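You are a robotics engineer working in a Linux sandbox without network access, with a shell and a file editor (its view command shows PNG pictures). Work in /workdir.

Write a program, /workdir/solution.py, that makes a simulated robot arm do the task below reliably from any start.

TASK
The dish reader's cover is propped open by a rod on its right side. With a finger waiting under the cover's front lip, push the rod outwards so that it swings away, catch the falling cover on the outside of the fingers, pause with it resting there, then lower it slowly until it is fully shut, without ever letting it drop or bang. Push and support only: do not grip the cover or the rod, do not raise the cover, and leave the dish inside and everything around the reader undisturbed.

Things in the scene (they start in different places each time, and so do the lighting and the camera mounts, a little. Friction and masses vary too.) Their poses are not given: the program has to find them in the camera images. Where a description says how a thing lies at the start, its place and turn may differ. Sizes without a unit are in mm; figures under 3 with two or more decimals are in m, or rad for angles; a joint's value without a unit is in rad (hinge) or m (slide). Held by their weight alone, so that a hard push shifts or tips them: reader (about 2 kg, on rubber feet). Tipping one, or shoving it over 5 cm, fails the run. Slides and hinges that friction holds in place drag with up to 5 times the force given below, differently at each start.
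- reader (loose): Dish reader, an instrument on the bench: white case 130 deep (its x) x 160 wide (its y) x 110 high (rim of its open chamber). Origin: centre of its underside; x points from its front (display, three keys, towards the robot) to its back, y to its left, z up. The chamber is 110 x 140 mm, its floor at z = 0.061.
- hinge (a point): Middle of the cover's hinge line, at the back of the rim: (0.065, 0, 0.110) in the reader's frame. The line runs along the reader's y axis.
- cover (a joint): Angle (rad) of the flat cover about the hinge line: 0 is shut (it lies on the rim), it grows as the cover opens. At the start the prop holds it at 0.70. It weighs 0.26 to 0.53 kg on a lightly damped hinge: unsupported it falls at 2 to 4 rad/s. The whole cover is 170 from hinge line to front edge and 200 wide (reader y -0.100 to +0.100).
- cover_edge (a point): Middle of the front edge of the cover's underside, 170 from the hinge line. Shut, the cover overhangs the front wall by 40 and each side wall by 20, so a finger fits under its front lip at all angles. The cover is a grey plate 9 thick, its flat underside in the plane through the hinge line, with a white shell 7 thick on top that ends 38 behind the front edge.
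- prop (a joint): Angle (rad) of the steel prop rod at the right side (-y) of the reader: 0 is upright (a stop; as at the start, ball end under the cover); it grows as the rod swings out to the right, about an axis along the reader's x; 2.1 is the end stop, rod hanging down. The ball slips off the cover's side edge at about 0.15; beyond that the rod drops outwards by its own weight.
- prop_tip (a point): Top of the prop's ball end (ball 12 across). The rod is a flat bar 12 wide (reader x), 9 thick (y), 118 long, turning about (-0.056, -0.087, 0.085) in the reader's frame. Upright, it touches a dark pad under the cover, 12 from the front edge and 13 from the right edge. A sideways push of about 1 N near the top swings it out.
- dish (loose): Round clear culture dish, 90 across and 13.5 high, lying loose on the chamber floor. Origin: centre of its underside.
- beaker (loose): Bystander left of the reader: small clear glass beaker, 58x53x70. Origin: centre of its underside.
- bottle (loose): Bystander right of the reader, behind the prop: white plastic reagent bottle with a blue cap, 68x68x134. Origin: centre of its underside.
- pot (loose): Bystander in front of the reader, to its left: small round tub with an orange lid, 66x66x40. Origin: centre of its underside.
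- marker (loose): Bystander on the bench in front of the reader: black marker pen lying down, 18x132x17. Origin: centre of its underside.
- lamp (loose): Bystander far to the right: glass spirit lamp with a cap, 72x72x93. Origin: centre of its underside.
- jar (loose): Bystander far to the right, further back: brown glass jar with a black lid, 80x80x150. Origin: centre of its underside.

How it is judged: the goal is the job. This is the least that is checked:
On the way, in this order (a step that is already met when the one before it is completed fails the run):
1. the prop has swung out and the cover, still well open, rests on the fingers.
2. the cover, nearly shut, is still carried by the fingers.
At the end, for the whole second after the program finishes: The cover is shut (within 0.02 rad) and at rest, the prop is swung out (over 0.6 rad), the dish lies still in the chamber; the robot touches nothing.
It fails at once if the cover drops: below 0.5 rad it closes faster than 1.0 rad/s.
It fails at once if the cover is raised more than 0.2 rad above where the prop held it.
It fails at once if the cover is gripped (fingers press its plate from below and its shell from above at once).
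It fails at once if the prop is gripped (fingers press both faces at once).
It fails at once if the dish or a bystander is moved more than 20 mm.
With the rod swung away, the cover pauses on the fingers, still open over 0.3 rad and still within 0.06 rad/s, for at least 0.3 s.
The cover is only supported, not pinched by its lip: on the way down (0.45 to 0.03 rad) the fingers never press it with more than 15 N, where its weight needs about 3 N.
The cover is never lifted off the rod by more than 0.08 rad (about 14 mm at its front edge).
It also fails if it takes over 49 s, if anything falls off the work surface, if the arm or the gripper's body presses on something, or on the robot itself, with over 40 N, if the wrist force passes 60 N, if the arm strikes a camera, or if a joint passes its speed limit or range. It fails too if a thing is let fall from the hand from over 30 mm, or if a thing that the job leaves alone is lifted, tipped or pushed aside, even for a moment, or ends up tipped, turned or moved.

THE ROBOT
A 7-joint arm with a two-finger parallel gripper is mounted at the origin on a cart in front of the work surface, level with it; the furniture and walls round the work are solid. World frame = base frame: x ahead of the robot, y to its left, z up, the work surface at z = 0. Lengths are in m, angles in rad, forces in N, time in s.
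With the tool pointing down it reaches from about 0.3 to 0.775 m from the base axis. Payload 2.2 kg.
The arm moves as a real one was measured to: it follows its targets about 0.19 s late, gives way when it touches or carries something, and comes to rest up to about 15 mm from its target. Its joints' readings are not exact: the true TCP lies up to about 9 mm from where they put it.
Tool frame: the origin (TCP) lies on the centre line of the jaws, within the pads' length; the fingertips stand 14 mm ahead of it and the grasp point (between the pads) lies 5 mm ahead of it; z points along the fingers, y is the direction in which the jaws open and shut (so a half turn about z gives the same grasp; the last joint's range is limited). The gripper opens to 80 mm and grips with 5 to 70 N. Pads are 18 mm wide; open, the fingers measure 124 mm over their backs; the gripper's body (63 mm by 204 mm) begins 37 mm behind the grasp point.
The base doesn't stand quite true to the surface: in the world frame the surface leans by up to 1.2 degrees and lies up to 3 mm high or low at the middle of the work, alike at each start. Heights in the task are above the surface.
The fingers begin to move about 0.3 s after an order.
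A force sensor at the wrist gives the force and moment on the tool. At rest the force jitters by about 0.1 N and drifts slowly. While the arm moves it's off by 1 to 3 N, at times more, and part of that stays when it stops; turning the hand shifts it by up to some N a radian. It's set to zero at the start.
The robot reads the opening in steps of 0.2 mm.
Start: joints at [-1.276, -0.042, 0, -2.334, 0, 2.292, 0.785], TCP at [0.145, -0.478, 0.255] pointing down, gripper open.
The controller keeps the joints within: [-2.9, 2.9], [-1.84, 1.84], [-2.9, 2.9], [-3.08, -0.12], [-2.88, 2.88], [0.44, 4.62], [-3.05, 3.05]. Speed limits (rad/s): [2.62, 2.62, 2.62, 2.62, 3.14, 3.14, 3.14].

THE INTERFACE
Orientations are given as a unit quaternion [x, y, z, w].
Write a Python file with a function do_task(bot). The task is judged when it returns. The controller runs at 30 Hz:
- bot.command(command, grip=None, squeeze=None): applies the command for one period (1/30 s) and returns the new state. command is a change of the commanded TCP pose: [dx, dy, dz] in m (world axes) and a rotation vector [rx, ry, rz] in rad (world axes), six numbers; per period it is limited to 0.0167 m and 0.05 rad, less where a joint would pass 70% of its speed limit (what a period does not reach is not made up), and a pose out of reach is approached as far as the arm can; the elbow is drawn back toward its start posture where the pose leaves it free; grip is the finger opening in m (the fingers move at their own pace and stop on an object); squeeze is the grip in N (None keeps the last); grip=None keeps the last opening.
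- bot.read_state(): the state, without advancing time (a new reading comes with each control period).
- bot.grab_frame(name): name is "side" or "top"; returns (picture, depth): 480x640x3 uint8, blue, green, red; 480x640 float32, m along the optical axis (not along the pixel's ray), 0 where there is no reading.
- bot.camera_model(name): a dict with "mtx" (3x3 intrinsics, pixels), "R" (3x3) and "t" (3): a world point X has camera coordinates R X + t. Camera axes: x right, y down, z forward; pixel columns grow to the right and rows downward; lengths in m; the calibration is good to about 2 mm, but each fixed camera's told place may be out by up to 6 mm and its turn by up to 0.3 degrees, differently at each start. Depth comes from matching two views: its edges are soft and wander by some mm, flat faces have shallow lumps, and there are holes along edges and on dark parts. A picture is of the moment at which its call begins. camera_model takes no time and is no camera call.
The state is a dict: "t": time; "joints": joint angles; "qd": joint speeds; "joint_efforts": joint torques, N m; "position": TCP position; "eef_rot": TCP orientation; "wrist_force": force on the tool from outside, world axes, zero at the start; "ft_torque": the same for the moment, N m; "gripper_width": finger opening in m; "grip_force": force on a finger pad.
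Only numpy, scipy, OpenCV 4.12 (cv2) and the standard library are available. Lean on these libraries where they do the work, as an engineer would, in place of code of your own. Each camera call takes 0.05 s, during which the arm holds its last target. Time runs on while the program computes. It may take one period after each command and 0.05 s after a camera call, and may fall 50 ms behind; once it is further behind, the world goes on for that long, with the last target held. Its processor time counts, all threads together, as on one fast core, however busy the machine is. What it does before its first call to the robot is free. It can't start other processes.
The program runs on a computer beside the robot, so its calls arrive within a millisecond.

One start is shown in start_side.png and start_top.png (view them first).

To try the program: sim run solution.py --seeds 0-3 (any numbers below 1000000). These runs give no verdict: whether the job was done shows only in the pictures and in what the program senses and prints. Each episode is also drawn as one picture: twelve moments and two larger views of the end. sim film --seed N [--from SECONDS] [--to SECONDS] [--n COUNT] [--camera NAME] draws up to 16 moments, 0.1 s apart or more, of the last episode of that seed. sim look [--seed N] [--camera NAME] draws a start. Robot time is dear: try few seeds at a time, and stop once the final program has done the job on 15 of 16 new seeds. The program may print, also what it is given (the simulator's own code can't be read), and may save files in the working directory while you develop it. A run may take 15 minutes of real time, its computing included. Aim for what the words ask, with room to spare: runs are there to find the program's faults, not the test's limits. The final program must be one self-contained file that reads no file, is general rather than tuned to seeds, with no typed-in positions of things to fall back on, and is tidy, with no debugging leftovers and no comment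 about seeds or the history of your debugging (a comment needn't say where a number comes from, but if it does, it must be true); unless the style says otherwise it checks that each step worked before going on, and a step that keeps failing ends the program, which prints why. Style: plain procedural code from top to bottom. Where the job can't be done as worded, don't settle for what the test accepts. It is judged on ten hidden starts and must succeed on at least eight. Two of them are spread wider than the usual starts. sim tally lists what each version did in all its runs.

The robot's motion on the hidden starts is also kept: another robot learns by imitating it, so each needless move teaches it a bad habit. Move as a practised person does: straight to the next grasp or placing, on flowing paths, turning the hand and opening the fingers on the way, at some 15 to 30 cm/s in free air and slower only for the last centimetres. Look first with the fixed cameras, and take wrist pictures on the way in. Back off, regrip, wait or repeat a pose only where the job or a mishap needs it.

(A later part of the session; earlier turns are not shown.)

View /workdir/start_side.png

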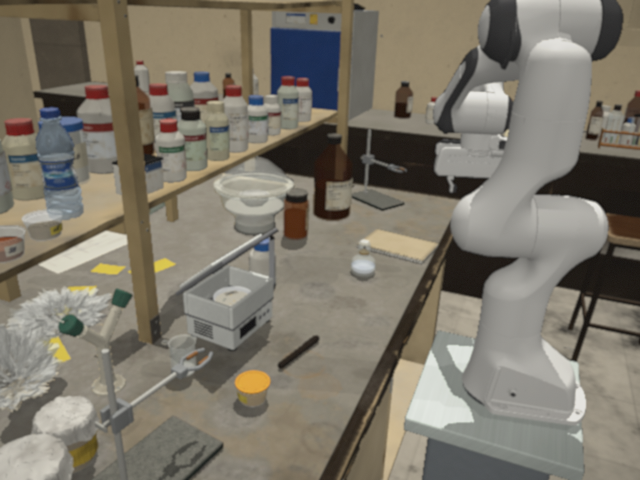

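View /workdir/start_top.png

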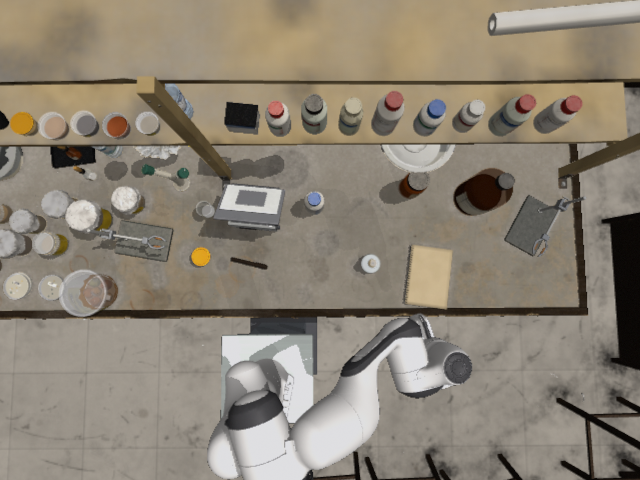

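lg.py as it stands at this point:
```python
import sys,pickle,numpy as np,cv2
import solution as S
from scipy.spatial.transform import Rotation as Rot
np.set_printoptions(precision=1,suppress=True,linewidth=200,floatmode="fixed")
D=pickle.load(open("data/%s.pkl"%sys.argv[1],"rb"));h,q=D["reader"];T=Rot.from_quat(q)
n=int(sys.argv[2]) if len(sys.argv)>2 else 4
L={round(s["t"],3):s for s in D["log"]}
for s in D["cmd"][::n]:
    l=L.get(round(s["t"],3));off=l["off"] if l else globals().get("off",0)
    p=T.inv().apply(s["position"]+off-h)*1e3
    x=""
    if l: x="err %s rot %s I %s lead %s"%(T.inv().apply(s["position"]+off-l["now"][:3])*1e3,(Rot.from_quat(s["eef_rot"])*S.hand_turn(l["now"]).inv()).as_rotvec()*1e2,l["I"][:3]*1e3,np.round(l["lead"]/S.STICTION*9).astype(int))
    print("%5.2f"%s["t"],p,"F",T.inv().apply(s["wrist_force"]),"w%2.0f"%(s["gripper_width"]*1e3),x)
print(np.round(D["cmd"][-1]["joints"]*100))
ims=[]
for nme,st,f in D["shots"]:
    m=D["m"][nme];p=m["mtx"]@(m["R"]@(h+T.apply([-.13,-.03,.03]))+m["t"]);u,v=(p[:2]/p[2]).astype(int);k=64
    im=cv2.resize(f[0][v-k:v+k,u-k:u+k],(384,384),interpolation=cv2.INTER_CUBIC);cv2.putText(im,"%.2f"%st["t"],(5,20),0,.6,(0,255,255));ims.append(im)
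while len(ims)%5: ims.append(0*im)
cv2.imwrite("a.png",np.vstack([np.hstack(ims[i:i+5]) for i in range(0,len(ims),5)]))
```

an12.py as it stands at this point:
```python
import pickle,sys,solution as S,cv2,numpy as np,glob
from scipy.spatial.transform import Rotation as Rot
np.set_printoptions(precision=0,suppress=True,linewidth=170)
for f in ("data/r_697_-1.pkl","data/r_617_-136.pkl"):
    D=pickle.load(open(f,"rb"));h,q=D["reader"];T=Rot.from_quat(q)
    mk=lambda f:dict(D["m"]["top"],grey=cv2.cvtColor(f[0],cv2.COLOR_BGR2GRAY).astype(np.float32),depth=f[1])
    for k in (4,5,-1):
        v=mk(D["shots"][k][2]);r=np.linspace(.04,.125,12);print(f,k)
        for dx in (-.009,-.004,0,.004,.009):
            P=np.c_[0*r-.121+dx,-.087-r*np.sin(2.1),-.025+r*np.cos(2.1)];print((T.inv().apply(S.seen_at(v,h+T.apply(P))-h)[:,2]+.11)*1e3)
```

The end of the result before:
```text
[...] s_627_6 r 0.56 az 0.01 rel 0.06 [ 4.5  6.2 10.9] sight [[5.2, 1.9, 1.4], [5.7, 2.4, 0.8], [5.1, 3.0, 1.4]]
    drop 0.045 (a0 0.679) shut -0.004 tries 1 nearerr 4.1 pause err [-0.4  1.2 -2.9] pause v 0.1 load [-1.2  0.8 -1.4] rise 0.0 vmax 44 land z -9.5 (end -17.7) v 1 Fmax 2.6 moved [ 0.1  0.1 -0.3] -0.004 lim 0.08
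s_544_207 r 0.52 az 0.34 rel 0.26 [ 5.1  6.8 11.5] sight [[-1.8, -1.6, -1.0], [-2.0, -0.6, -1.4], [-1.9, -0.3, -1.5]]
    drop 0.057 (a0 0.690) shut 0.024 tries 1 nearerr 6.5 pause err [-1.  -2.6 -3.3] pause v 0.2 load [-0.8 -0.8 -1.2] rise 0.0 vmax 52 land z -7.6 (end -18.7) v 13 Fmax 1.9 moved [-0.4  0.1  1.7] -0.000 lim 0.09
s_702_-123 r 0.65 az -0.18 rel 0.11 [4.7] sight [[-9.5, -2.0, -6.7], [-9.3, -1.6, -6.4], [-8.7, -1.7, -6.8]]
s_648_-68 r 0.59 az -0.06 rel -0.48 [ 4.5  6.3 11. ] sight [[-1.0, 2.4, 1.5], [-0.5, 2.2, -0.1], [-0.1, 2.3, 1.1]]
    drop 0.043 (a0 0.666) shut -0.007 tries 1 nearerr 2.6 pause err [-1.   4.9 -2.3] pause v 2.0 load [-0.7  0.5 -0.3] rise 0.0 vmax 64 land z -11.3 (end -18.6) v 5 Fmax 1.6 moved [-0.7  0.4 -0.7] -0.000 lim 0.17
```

```bash
cd /workdir; python3 lg.py s_576_75 3 | sed -n '22,72p'; cp a.png b1.png; python3 lg.py s_702_-123 6 | tail -45; python3 -c "
import cv2,numpy as np
cv2.imwrite('a.png',np.vstack([cv2.imread(f) for f in ('b1.png','a.png')]))"; sed -i 's/for f in ("data.*/for f in ("data\/s_702_-123.pkl",):/; s/(4,5,-1)/(3,4,5)/' an12.py; python3 an12.py; ls pics
```

View /workdir/a.png

```text
 2.46 [-117.8 -225.4  192.4] F [0.1 0.8 1.2] w 0 err [-2.2  1.4 -0.9] rot [-0.1  0.3 -0.1] I [-7.7 -4.3  0.1] lead [ 9 -9  9 -9  9  9  9]
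 2.56 [-122.1 -198.1  192.6] F [-1.1 -0.3  1.1] w 0 err [-2.6  1.2 -1.3] rot [-0.1  0.4 -0.2] I [-7.4 -4.5  0.2] lead [ 9 -9  9 -9  9  9  9]
 2.66 [-128.1 -172.1  191.5] F [-0.9 -0.2  0.7] w 0 err [-3.3  0.8 -1.9] rot [-0.0  0.5 -0.2] I [-7.0 -4.8  0.4] lead [ 9 -9  9 -9  9  9  9]
 2.76 [-135.4 -147.9  188.8] F [ 1.3  0.0 -0.2] w 0 err [-4.1  0.3 -2.6] rot [-0.0  0.6 -0.3] I [-6.5 -5.0  0.7] lead [ 9 -9  9 -9  9  9  9]
 2.86 [-143.3 -126.5  184.1] F [-0.3  0.7 -0.1] w 0 err [-5.0 -0.4 -3.4] rot [-0.0  0.8 -0.4] I [-5.9 -5.2  1.2] lead [ 9 -9  9 -9  9  9  9]
 2.96 [-151.0 -108.6  177.2] F [-0.5 -0.1 -0.2] w 0 
 3.11 [-159.9  -88.4  162.5] F [ 0.3 -0.3 -0.1] w 0 err [-6.4 -2.4 -6.6] rot [ 0.1  1.9 -0.7] I [-4.2 -5.4  2.7] lead [ 9  9  9 -9 -9  9  9]
 3.21 [-164.6  -80.3  150.0] F [ 0.6 -0.7  0.2] w 0 err [-7.3 -4.2 -9.3] rot [-0.6  3.0  0.1] I [-3.2 -5.2  3.8] lead [ 9  9  9 -9 -9  9  9]
 3.31 [-169.9  -73.9  136.9] F [-0.6 -0.3 -0.9] w 0 
 3.46 [-172.5  -70.9  126.1] F [-1.9 -0.2 -1.3] w 0 err [-11.8  -6.2 -14.2] rot [-0.2  1.8  0.1] I [ 0.1 -5.0  7.8] lead [-9  9  9 -9 -9  9  9]
 3.56 [-167.3  -72.3  128.3] F [-1.3  0.9 -1.0] w 0 err [-6.5 -8.5 -9.8] rot [-0.2  0.3 -0.5] I [ 1.8 -4.3  9.7] lead [-9  9  9 -9 -9  9  9]
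 3.66 [-162.3  -70.5  133.8] F [-0.5 -0.0 -0.1] w 0 err [-1.4 -7.5 -2.2] rot [ 0.2 -0.1 -0.8] I [ 2.8 -3.3 10.9] lead [-9  9  9 -9 -9  9  9]
 3.76 [-159.9  -66.8  137.1] F [-0.3 -0.6  1.3] w 0 err [ 0.8 -5.5  6.2] rot [ 0.8  1.2 -0.6] I [ 3.1 -2.3 10.7] lead [-9  9  9 -9 -9  9  9]
 3.86 [-160.2  -62.1  132.7] F [-0.3 -0.3  2.4] w 0 err [-0.1 -2.7  8.3] rot [ 0.4  1.6 -0.2] I [ 3.2 -1.6  9.6] lead [-9  9  9 -9 -9  9  9]
 4.01 [-163.6  -61.4  111.4] F [-0.8  1.0 -1.2] w 0 err [-5.4 -4.0 -4.5] rot [-1.2  0.7 -0.3] I [ 3.6 -1.3  9.2] lead [-9  9  9 -9 -9  9  9]
 4.11 [-162.2  -64.3  104.0] F [-0.9 -1.2 -1.7] w 0 err [-5.5 -7.7 -7.3] rot [-0.8  1.3 -0.5] I [ 4.7 -0.7 10.1] lead [-9  9  9 -9 -9  9  9]
 4.21 [-157.3  -62.4  104.7] F [-0.9 -1.0 -1.0] w 0 err [-1.6 -6.2 -4.3] rot [-0.2 -0.3 -0.2] I [ 5.6  0.2 11.1] lead [-9  9  9 -9 -2  9  9]
 4.31 [-153.8  -59.5  107.0] F [-0.4 -0.1  0.3] w 0 err [ 0.6 -3.6  0.4] rot [ 0.7  0.1 -0.3] I [ 5.9  1.0 11.6] lead [-9  9  9 -9  9  9  9]
 4.41 [-152.0  -55.6  108.5] F [ 0.2 -0.4  0.9] w 0 err [ 0.5 -0.0  5.0] rot [ 2.2  0.8 -0.9] I [ 5.9  1.4 11.2] lead [-9  9  9 -9  9  9  9]
 4.51 [-150.4  -51.7  105.8] F [-1.0  0.7  0.1] w 0 err [-0.4  3.6  5.4] rot [ 2.5  0.2 -0.6] I [ 5.8  1.2 10.4] lead [-9  9  9 -9  9  9  9]
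 4.61 [-147.9  -52.2  100.1] F [-1.6  1.2 -0.6] w 0 err [-0.2  2.9  2.2] rot [ 2.0 -0.6 -0.3] I [5.7 0.6 9.7] lead [-9 -3  9  6  9  9  9]
 4.71 [-143.7  -57.5   97.5] F [-0.5 -0.6 -0.8] w 0 err [ 1.5 -2.5  1.7] rot [ 1.4 -0.6 -0.7] I [5.7 0.5 9.5] lead [-9 -9  9  9  9  9  9]
 4.81 [-137.3  -60.0  101.5] F [-0.8 -0.1  0.7] w 0 err [ 5.2 -5.2  7.4] rot [ 0.7 -1.5 -0.8] I [5.4 1.1 9.0] lead [-9 -9  9  9  9  9  9]
 4.91 [-134.2  -57.8  102.1] F [-1.1 -0.7 -0.3] w 0 err [ 6.8 -2.9  8.8] rot [ 0.0 -2.6 -0.5] I [4.7 2.0 7.7] lead [-9 -9  9  9 -3  9  9]
 5.01 [-135.5  -55.2   98.4] F [-0.7 -0.1 -0.4] w 0 err [ 4.9 -0.3  5.3] rot [-0.9 -2.2  0.1] I [3.9 2.6 6.6] lead [-9 -9  9  9 -9  9  9]
 5.11 [-137.3  -51.8   96.6] F [-1.0  0.9 -0.7] w 0 err [2.6 3.0 3.8] rot [-1.4 -1.5  1.2] I [3.2 2.6 5.9] lead [-9 -9  9  9 -9  9  9]
 5.21 [-137.5  -51.3   96.6] F [-0.5  0.0 -0.1] w 0 err [1.4 3.5 4.2] rot [-1.1 -0.5  1.3] I [2.8 2.2 5.3] lead [-9 -9  9  9 -9  9  9]
 5.31 [-137.4  -50.8   96.4] F [-0.9 -0.2 -0.1] w 0 err [0.3 4.1 4.4] rot [-0.7 -0.0  1.6] I [2.5 1.7 4.6] lead [-9 -9  9  9 -9  9  9]
 5.41 [-136.8  -51.5   95.1] F [-0.5  0.3 -0.2] w 0 err [-0.3  3.4  3.5] rot [-0.3 -0.2  1.6] I [2.4 1.1 4.0] lead [-9 -9  9  9 -9  9  9]
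 5.51 [-135.5  -54.0   93.5] F [-1.0  0.2  0.3] w 0 err [-0.2  0.9  2.2] rot [-0.3 -0.0  1.2] I [2.3 0.8 3.5] lead [-9 -9  9  9 -9  9  9]
 5.61 [-133.9  -55.1   92.7] F [-0.7 -0.2 -0.9] w 0 err [-0.2 -0.3  1.7] rot [-0.3  0.5  0.9] I [2.4 0.7 3.2] lead [-9 -9  9  9 -9  9  9]
 5.71 [-132.2  -53.9   92.7] F [-0.5 -0.0 -0.2] w 0 err [-0.2  1.1  1.9] rot [-0.1  0.5  1.1] I [2.4 0.7 2.9] lead [-9 -9  9  9 -9  9  9]
 5.81 [-130.9  -52.9   92.1] F [-0.8  0.1 -0.1] w 0 err [-0.0  2.1  1.5] rot [-0.2  0.3  1.2] I [2.3 0.5 2.7] lead [-9 -9  9  9 -9  9  9]
 5.91 [-130.0  -53.4   91.1] F [-0.7  0.2 -0.1] w 0 err [0.0 1.6 0.5] rot [-0.4  0.3  1.0] I [2.3 0.2 2.5] lead [-9 -9  8  9 -9  9  9]
 6.01 [-129.4  -54.7   90.4] F [-0.9  0.5 -0.3] w 0 err [-0.1  0.3 -0.1] rot [-0.6  0.4  0.6] I [ 2.3 -0.0  2.4] lead [ 9 -9 -9  7 -9  7  9]
 6.11 [-128.7  -55.4   91.5] F [-0.8  0.2 -0.2] w 0 err [ 0.6 -0.4  1.0] rot [-0.7 -0.2  0.4] I [2.2 0.0 2.4] lead [ 9 -9 -9  3 -9  3  9]
 6.21 [-128.5  -55.1   91.7] F [-0.9  0.4 -0.4] w 0 err [ 0.8 -0.1  1.2] rot [-0.7 -0.3  0.5] I [2.2 0.1 2.2] lead [ 9 -9 -9 -1 -9 -2  9]
 6.31 [-128.5  -55.1   91.7] F [-0.7  0.1 -0.3] w 4 err [ 0.8 -0.1  1.2] rot [-0.7 -0.3  0.5] I [2.0 0.1 2.0] lead [ 9 -9 -9 -5 -9 -7  9]
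 6.41 [-128.6  -55.2   91.6] F [-0.5  0.7  0.3] w13 err [ 0.7 -0.2  1.1] rot [-0.7 -0.3  0.5] I [1.9 0.2 1.9] lead [ 9 -9 -9 -9 -9 -9  9]
 6.51 [-128.7  -55.7   91.0] F [-0.7  0.7  0.4] w23 
 6.61 [-129.0  -56.3   90.5] F [-0.1  0.3  0.6] w33 
 6.71 [-129.6  -56.9   89.6] F [-0.9  1.0 -1.0] w43 
 6.81 [-130.3  -57.2   88.9] F [-1.2  0.5 -0.8] w53 
 6.91 [-130.6  -57.4   88.6] F [-1.1  0.9 -0.9] w63 
 7.01 [-130.6  -57.4   88.5] F [-1.0  0.4 -1.1] w69 
 7.11 [-130.6  -57.5   88.5] F [-0.9  0.6 -0.9] w70 
 7.21 [-130.6  -57.5   88.5] F [-1.1  0.7 -0.9] w70 
 7.31 [-130.6  -57.5   88.5] F [-1.0  0.8 -0.8] w70 
 7.41 [-130.6  -57.5   88.5] F [-1.0  0.7 -0.7] w70 
 7.51 [-130.6  -57.5   88.5] F [-1.1  0.6 -0.7] w70 
 7.61 [-130.6  -57.5   88.5] F [-1.2  0.7 -0.7] w70 
 2.77 [-232.8  -81.4  118.5] F [0.3 0.0 1.2] w 0 err [ 3.5 -1.8  6.1] rot [-1.5 -0.9  0.1] I [-0.1 -7.7  7.9] lead [ 8  9  9  9 -9  1  9]
 3.02 [-207.1  -67.4  104.8] F [-0.3  0.4 -0.0] w 0 err [-3.0 -3.3 -1.5] rot [-0.5 -0.2 -0.6] I [-0.3 -7.1  7.1] lead [-9  9  9  9 -9 -9  9]
 3.27 [-182.9  -62.7   98.9] F [ 0.2  0.2 -0.5] w 0 err [-1.0 -4.1 -2.5] rot [-0.6  0.2 -0.7] I [ 0.7 -5.9  8.0] lead [-9  9  9  9 -9 -9  8]
 3.52 [-168.2  -57.4   97.3] F [ 0.1 -0.3  1.0] w 0 err [-3.6 -1.1 -0.2] rot [-0.7  0.5 -0.0] I [ 1.6 -5.1  8.6] lead [-9  9  9  9  1 -7 -9]
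 3.73 [-155.1  -60.4   96.3] F [-0.9  0.2  0.2] w 0 err [-1.4 -4.8  1.1] rot [-0.9  0.3 -0.4] I [ 2.6 -4.6  8.5] lead [-9  9  9  9  9  2 -9]
 3.92 [-144.7  -60.1   94.3] F [-0.2  0.1 -0.1] w 0 err [ 1.1 -4.8  0.7] rot [-0.4  0.1 -0.5] I [ 2.8 -2.9  8.3] lead [-9  9  9  9  9  9 -9]
 4.12 [-140.1  -56.6   93.7] F [-0.8 -0.2 -0.0] w 0 err [-0.2 -1.4  1.3] rot [-0.2 -0.1 -0.2] I [ 2.5 -2.0  7.9] lead [-9  9  9  9  9  9 -9]
 4.33 [-136.0  -57.3   92.8] F [-0.3 -0.4 -0.5] w 0 err [-1.1 -2.2  1.3] rot [-0.3  0.1 -0.3] I [ 2.8 -1.5  7.5] lead [-9  9  9  9  9  9 -9]
 4.53 [-131.7  -56.9   91.4] F [-0.3  0.4  0.1] w 0 err [-0.4 -1.9  0.5] rot [-0.2  0.0 -0.2] I [ 3.1 -0.8  7.2] lead [-9  9  9  9  9  9 -9]
 4.72 [-130.1  -56.0   90.0] F [-0.2 -0.0 -0.2] w 0 err [-0.8 -1.0 -0.5] rot [-0.0  0.1 -0.1] I [ 3.3 -0.4  7.2] lead [-9  9  9  7  9  7 -9]
 4.92 [-130.0  -56.0   89.6] F [-0.3  0.1  0.1] w 0 err [-0.7 -1.0 -0.9] rot [ 0.0  0.1 -0.1] I [ 3.5 -0.1  7.4] lead [-9  9  9  2  9  4 -9]
 5.12 [-130.1  -55.9   88.4] F [-0.6  0.4  0.5] w13 err [-0.8 -0.9 -2.1] rot [ 0.1  0.2 -0.1] I [3.8 0.1 7.8] lead [-9  9  9 -4  9  0 -9]
 5.33 [-129.7  -54.0   88.1] F [-2.0  1.2  0.4] w33 
 5.53 [-129.6  -53.8   87.8] F [-0.4  0.2  0.1] w53 
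 5.72 [-131.0  -57.5   85.4] F [-2.5 -0.7 -0.4] w69 
 5.92 [-131.3  -57.7   85.0] F [-1.6 -1.2 -0.7] w70 
 6.12 [-131.3  -57.7   85.0] F [-1.8 -0.8 -0.7] w70 
 6.33 [-131.2  -57.7   85.0] F [-1.8 -0.9 -0.7] w70 
 6.58 [-131.2  -57.7   85.0] F [-1.8 -1.0 -0.6] w70 err [-1.9 -2.7 -5.5] rot [-0.0  0.4 -0.1] I [ 3.7 -0.5  7.0] lead [-9  8  9 -8  9 -4 -9]
 6.78 [-131.3  -57.8   84.9] F [-1.9 -0.2 -0.4] w70 err [-2.0 -2.2 -5.6] rot [ 0.0  0.5 -0.1] I [4.3 0.3 8.7] lead [-9  9  9 -1  7 -9 -9]
 6.97 [-131.3  -57.7   84.9] F [-1.2 -1.3 -1.1] w70 err [-1.9  0.3 -5.6] rot [-0.3  0.7  0.3] I [ 5.0  0.6 10.4] lead [-9  9  9  9 -9 -9 -9]
 7.17 [-131.0  -57.8   85.4] F [-1.3  0.0 -1.7] w70 err [-1.7  2.7 -5.1] rot [-0.6  0.8  1.1] I [ 5.5  0.1 12.0] lead [-9  9  9  9 -8 -9 -9]
 7.38 [-130.7  -58.0   86.0] F [-0.8  1.7 -2.4] w70 err [-1.4  3.0 -4.5] rot [-0.4  0.7  1.0] I [ 5.9 -0.8 13.5] lead [-9  9  9  8  9 -9 -9]
 7.58 [-130.9  -60.0   86.3] F [-1.8  1.9 -1.5] w70 err [-1.5  1.0 -4.2] rot [-0.5  0.7  0.7] I [ 6.2 -1.5 14.8] lead [-9  9  9  5  9 -9 -9]
 7.78 [-131.0  -63.0   86.8] F [-1.5 -2.1 -0.9] w76 err [-1.7 -2.0 -3.7] rot [-0.3  0.6 -0.0] I [ 6.7 -1.6 16.0] lead [-9  9  9  3  9 -9 -9]
 7.97 [-130.9  -64.9   87.4] F [-0.8 -1.3 -2.1] w80 
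 8.18 [-130.9  -64.9   87.5] F [-0.5 -1.5 -2.2] w80 
 8.38 [-130.8  -64.8   87.6] F [-0.8 -1.9 -2.4] w80 
 8.57 [-130.8  -64.8   87.6] F [-0.8 -1.7 -2.3] w80 
 8.78 [-130.7  -64.8   87.7] F [-0.8 -1.5 -2.3] w80 
 8.97 [-130.7  -64.8   87.8] F [-0.9 -1.6 -2.2] w80 
 9.22 [-130.6  -64.8   87.9] F [-0.7 -1.8 -2.2] w80 err [-1.3 -3.8 -2.6] rot [ 0.2  0.4 -0.6] I [ 7.5 -0.9 17.3] lead [-9  9  9 -1  9 -9 -9]
 9.43 [-130.6  -64.6   88.0] F [-1.0 -1.6 -2.1] w80 err [-1.2 -3.5 -2.5] rot [ 0.2  0.3 -0.6] I [ 8.0  0.2 18.1] lead [-9  9  9  1  9 -9 -9]
 9.62 [-129.5  -64.5   89.3] F [-1.4 -1.9 -2.1] w80 err [-0.2 -1.6 -1.2] rot [ 0.3  0.1 -0.6] I [ 8.4  1.0 18.7] lead [-9  9  9  9 -9 -9 -9]
 9.82 [-128.2  -63.2   90.9] F [-0.4 -0.3 -2.0] w80 err [1.1 2.6 0.4] rot [-0.2 -0.1  0.7] I [ 8.2  0.9 18.8] lead [-9  9  9  9 -9 -9 -9]
10.03 [-128.3  -63.3   91.0] F [-0.6  0.7 -1.9] w80 err [1.0 3.7 0.5] rot [-0.1 -0.0  0.8] I [ 7.8 -0.1 18.7] lead [-9  9  9  8  0 -9 -9]
10.22 [-128.7  -64.9   91.0] F [-0.9  1.3 -1.0] w80 err [0.6 2.1 0.5] rot [-0.1 -0.0  0.5] I [ 7.4 -1.0 18.5] lead [-9  9  9  3  9 -9 -9]
10.43 [-129.2  -67.3   91.0] F [-1.1  1.5 -1.5] w80 err [ 0.1 -0.3  0.5] rot [-0.1 -0.0  0.1] I [ 7.3 -1.3 18.4] lead [-9  9  9 -1  9 -9 -9]
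10.62 [-129.3  -67.3   90.8] F [-1.6  1.3 -0.8] w80 
10.82 [-129.3  -67.3   90.8] F [-1.9  1.3 -0.5] w80 
11.03 [-129.3  -67.3   90.8] F [-1.9  1.2 -0.8] w80 
11.22 [-129.3  -67.2   90.8] F [-2.0  1.0 -0.7] w80 
11.43 [-129.3  -67.2   90.8] F [-2.1  1.1 -0.7] w80 
11.62 [-129.3  -67.2   90.7] F [-2.1  1.0 -0.9] w80 
[ -70.0   41.0   27.0 -243.0  -42.0  376.0   82.0]
data/s_702_-123.pkl 3
[-0.  1.  0. -2. -8. -4. -0. -9.  2. -2.  2.  0.]
[ 8.  5.  2.  4.  0. -2. -3.  0. -0. -2.  1. -7.]
[10.  2.  3.  1. -0.  2. -7. -8.  1. -6. -1.  1.]
[ 6.  6.  1.  4.  4. -7. -5. -5.  3. -1. -1.  2.]
[ 4.  5.  0.  6.  1. -2.  2.  3. -5.  0. -2. -1.]
data/s_702_-123.pkl 4
[213. 202.  nan  nan  nan  nan  nan  nan  nan  31.  12.  15.]
[nan nan nan nan nan nan nan nan nan 39. 28. 14.]
[nan 59. 54. 79. 68. 65. nan nan 42. 38. 26. 15.]
[79. 25. 22. 51. 36. nan nan nan 35. 36. 29. 13.]
[18. 13.  2. 10. 10. 13. 16. nan 22. 17. 20.  9.]
data/s_702_-123.pkl 5
[232. 237. 233. 219. 226. 223. 215. 229.  nan  86.  31.  14.]
[225. 228. 220. 190.  nan 192.  nan  nan  nan  57.  25.  11.]
[222. 204. 174.  nan 101.  87.  nan  92.  42.  46.  29.  12.]
[206. 178.  nan  98.  53.  42.  78.  48.  21.  33.  19.  12.]
[180.  nan  47.  22.  23.  15.  13.  25.  13.   4.  12.   1.]
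film_23_1.png
film_26_14.png
film_26_15.png
film_26_16.png
film_30_13.png
film_30_14.png
film_30_15.png
film_30_16.png
film_36_10.png
film_36_11.png
film_36_12.png
film_36_7.png
film_36_8.png
film_36_9.png
film_8_0.png
film_8_1.png
```

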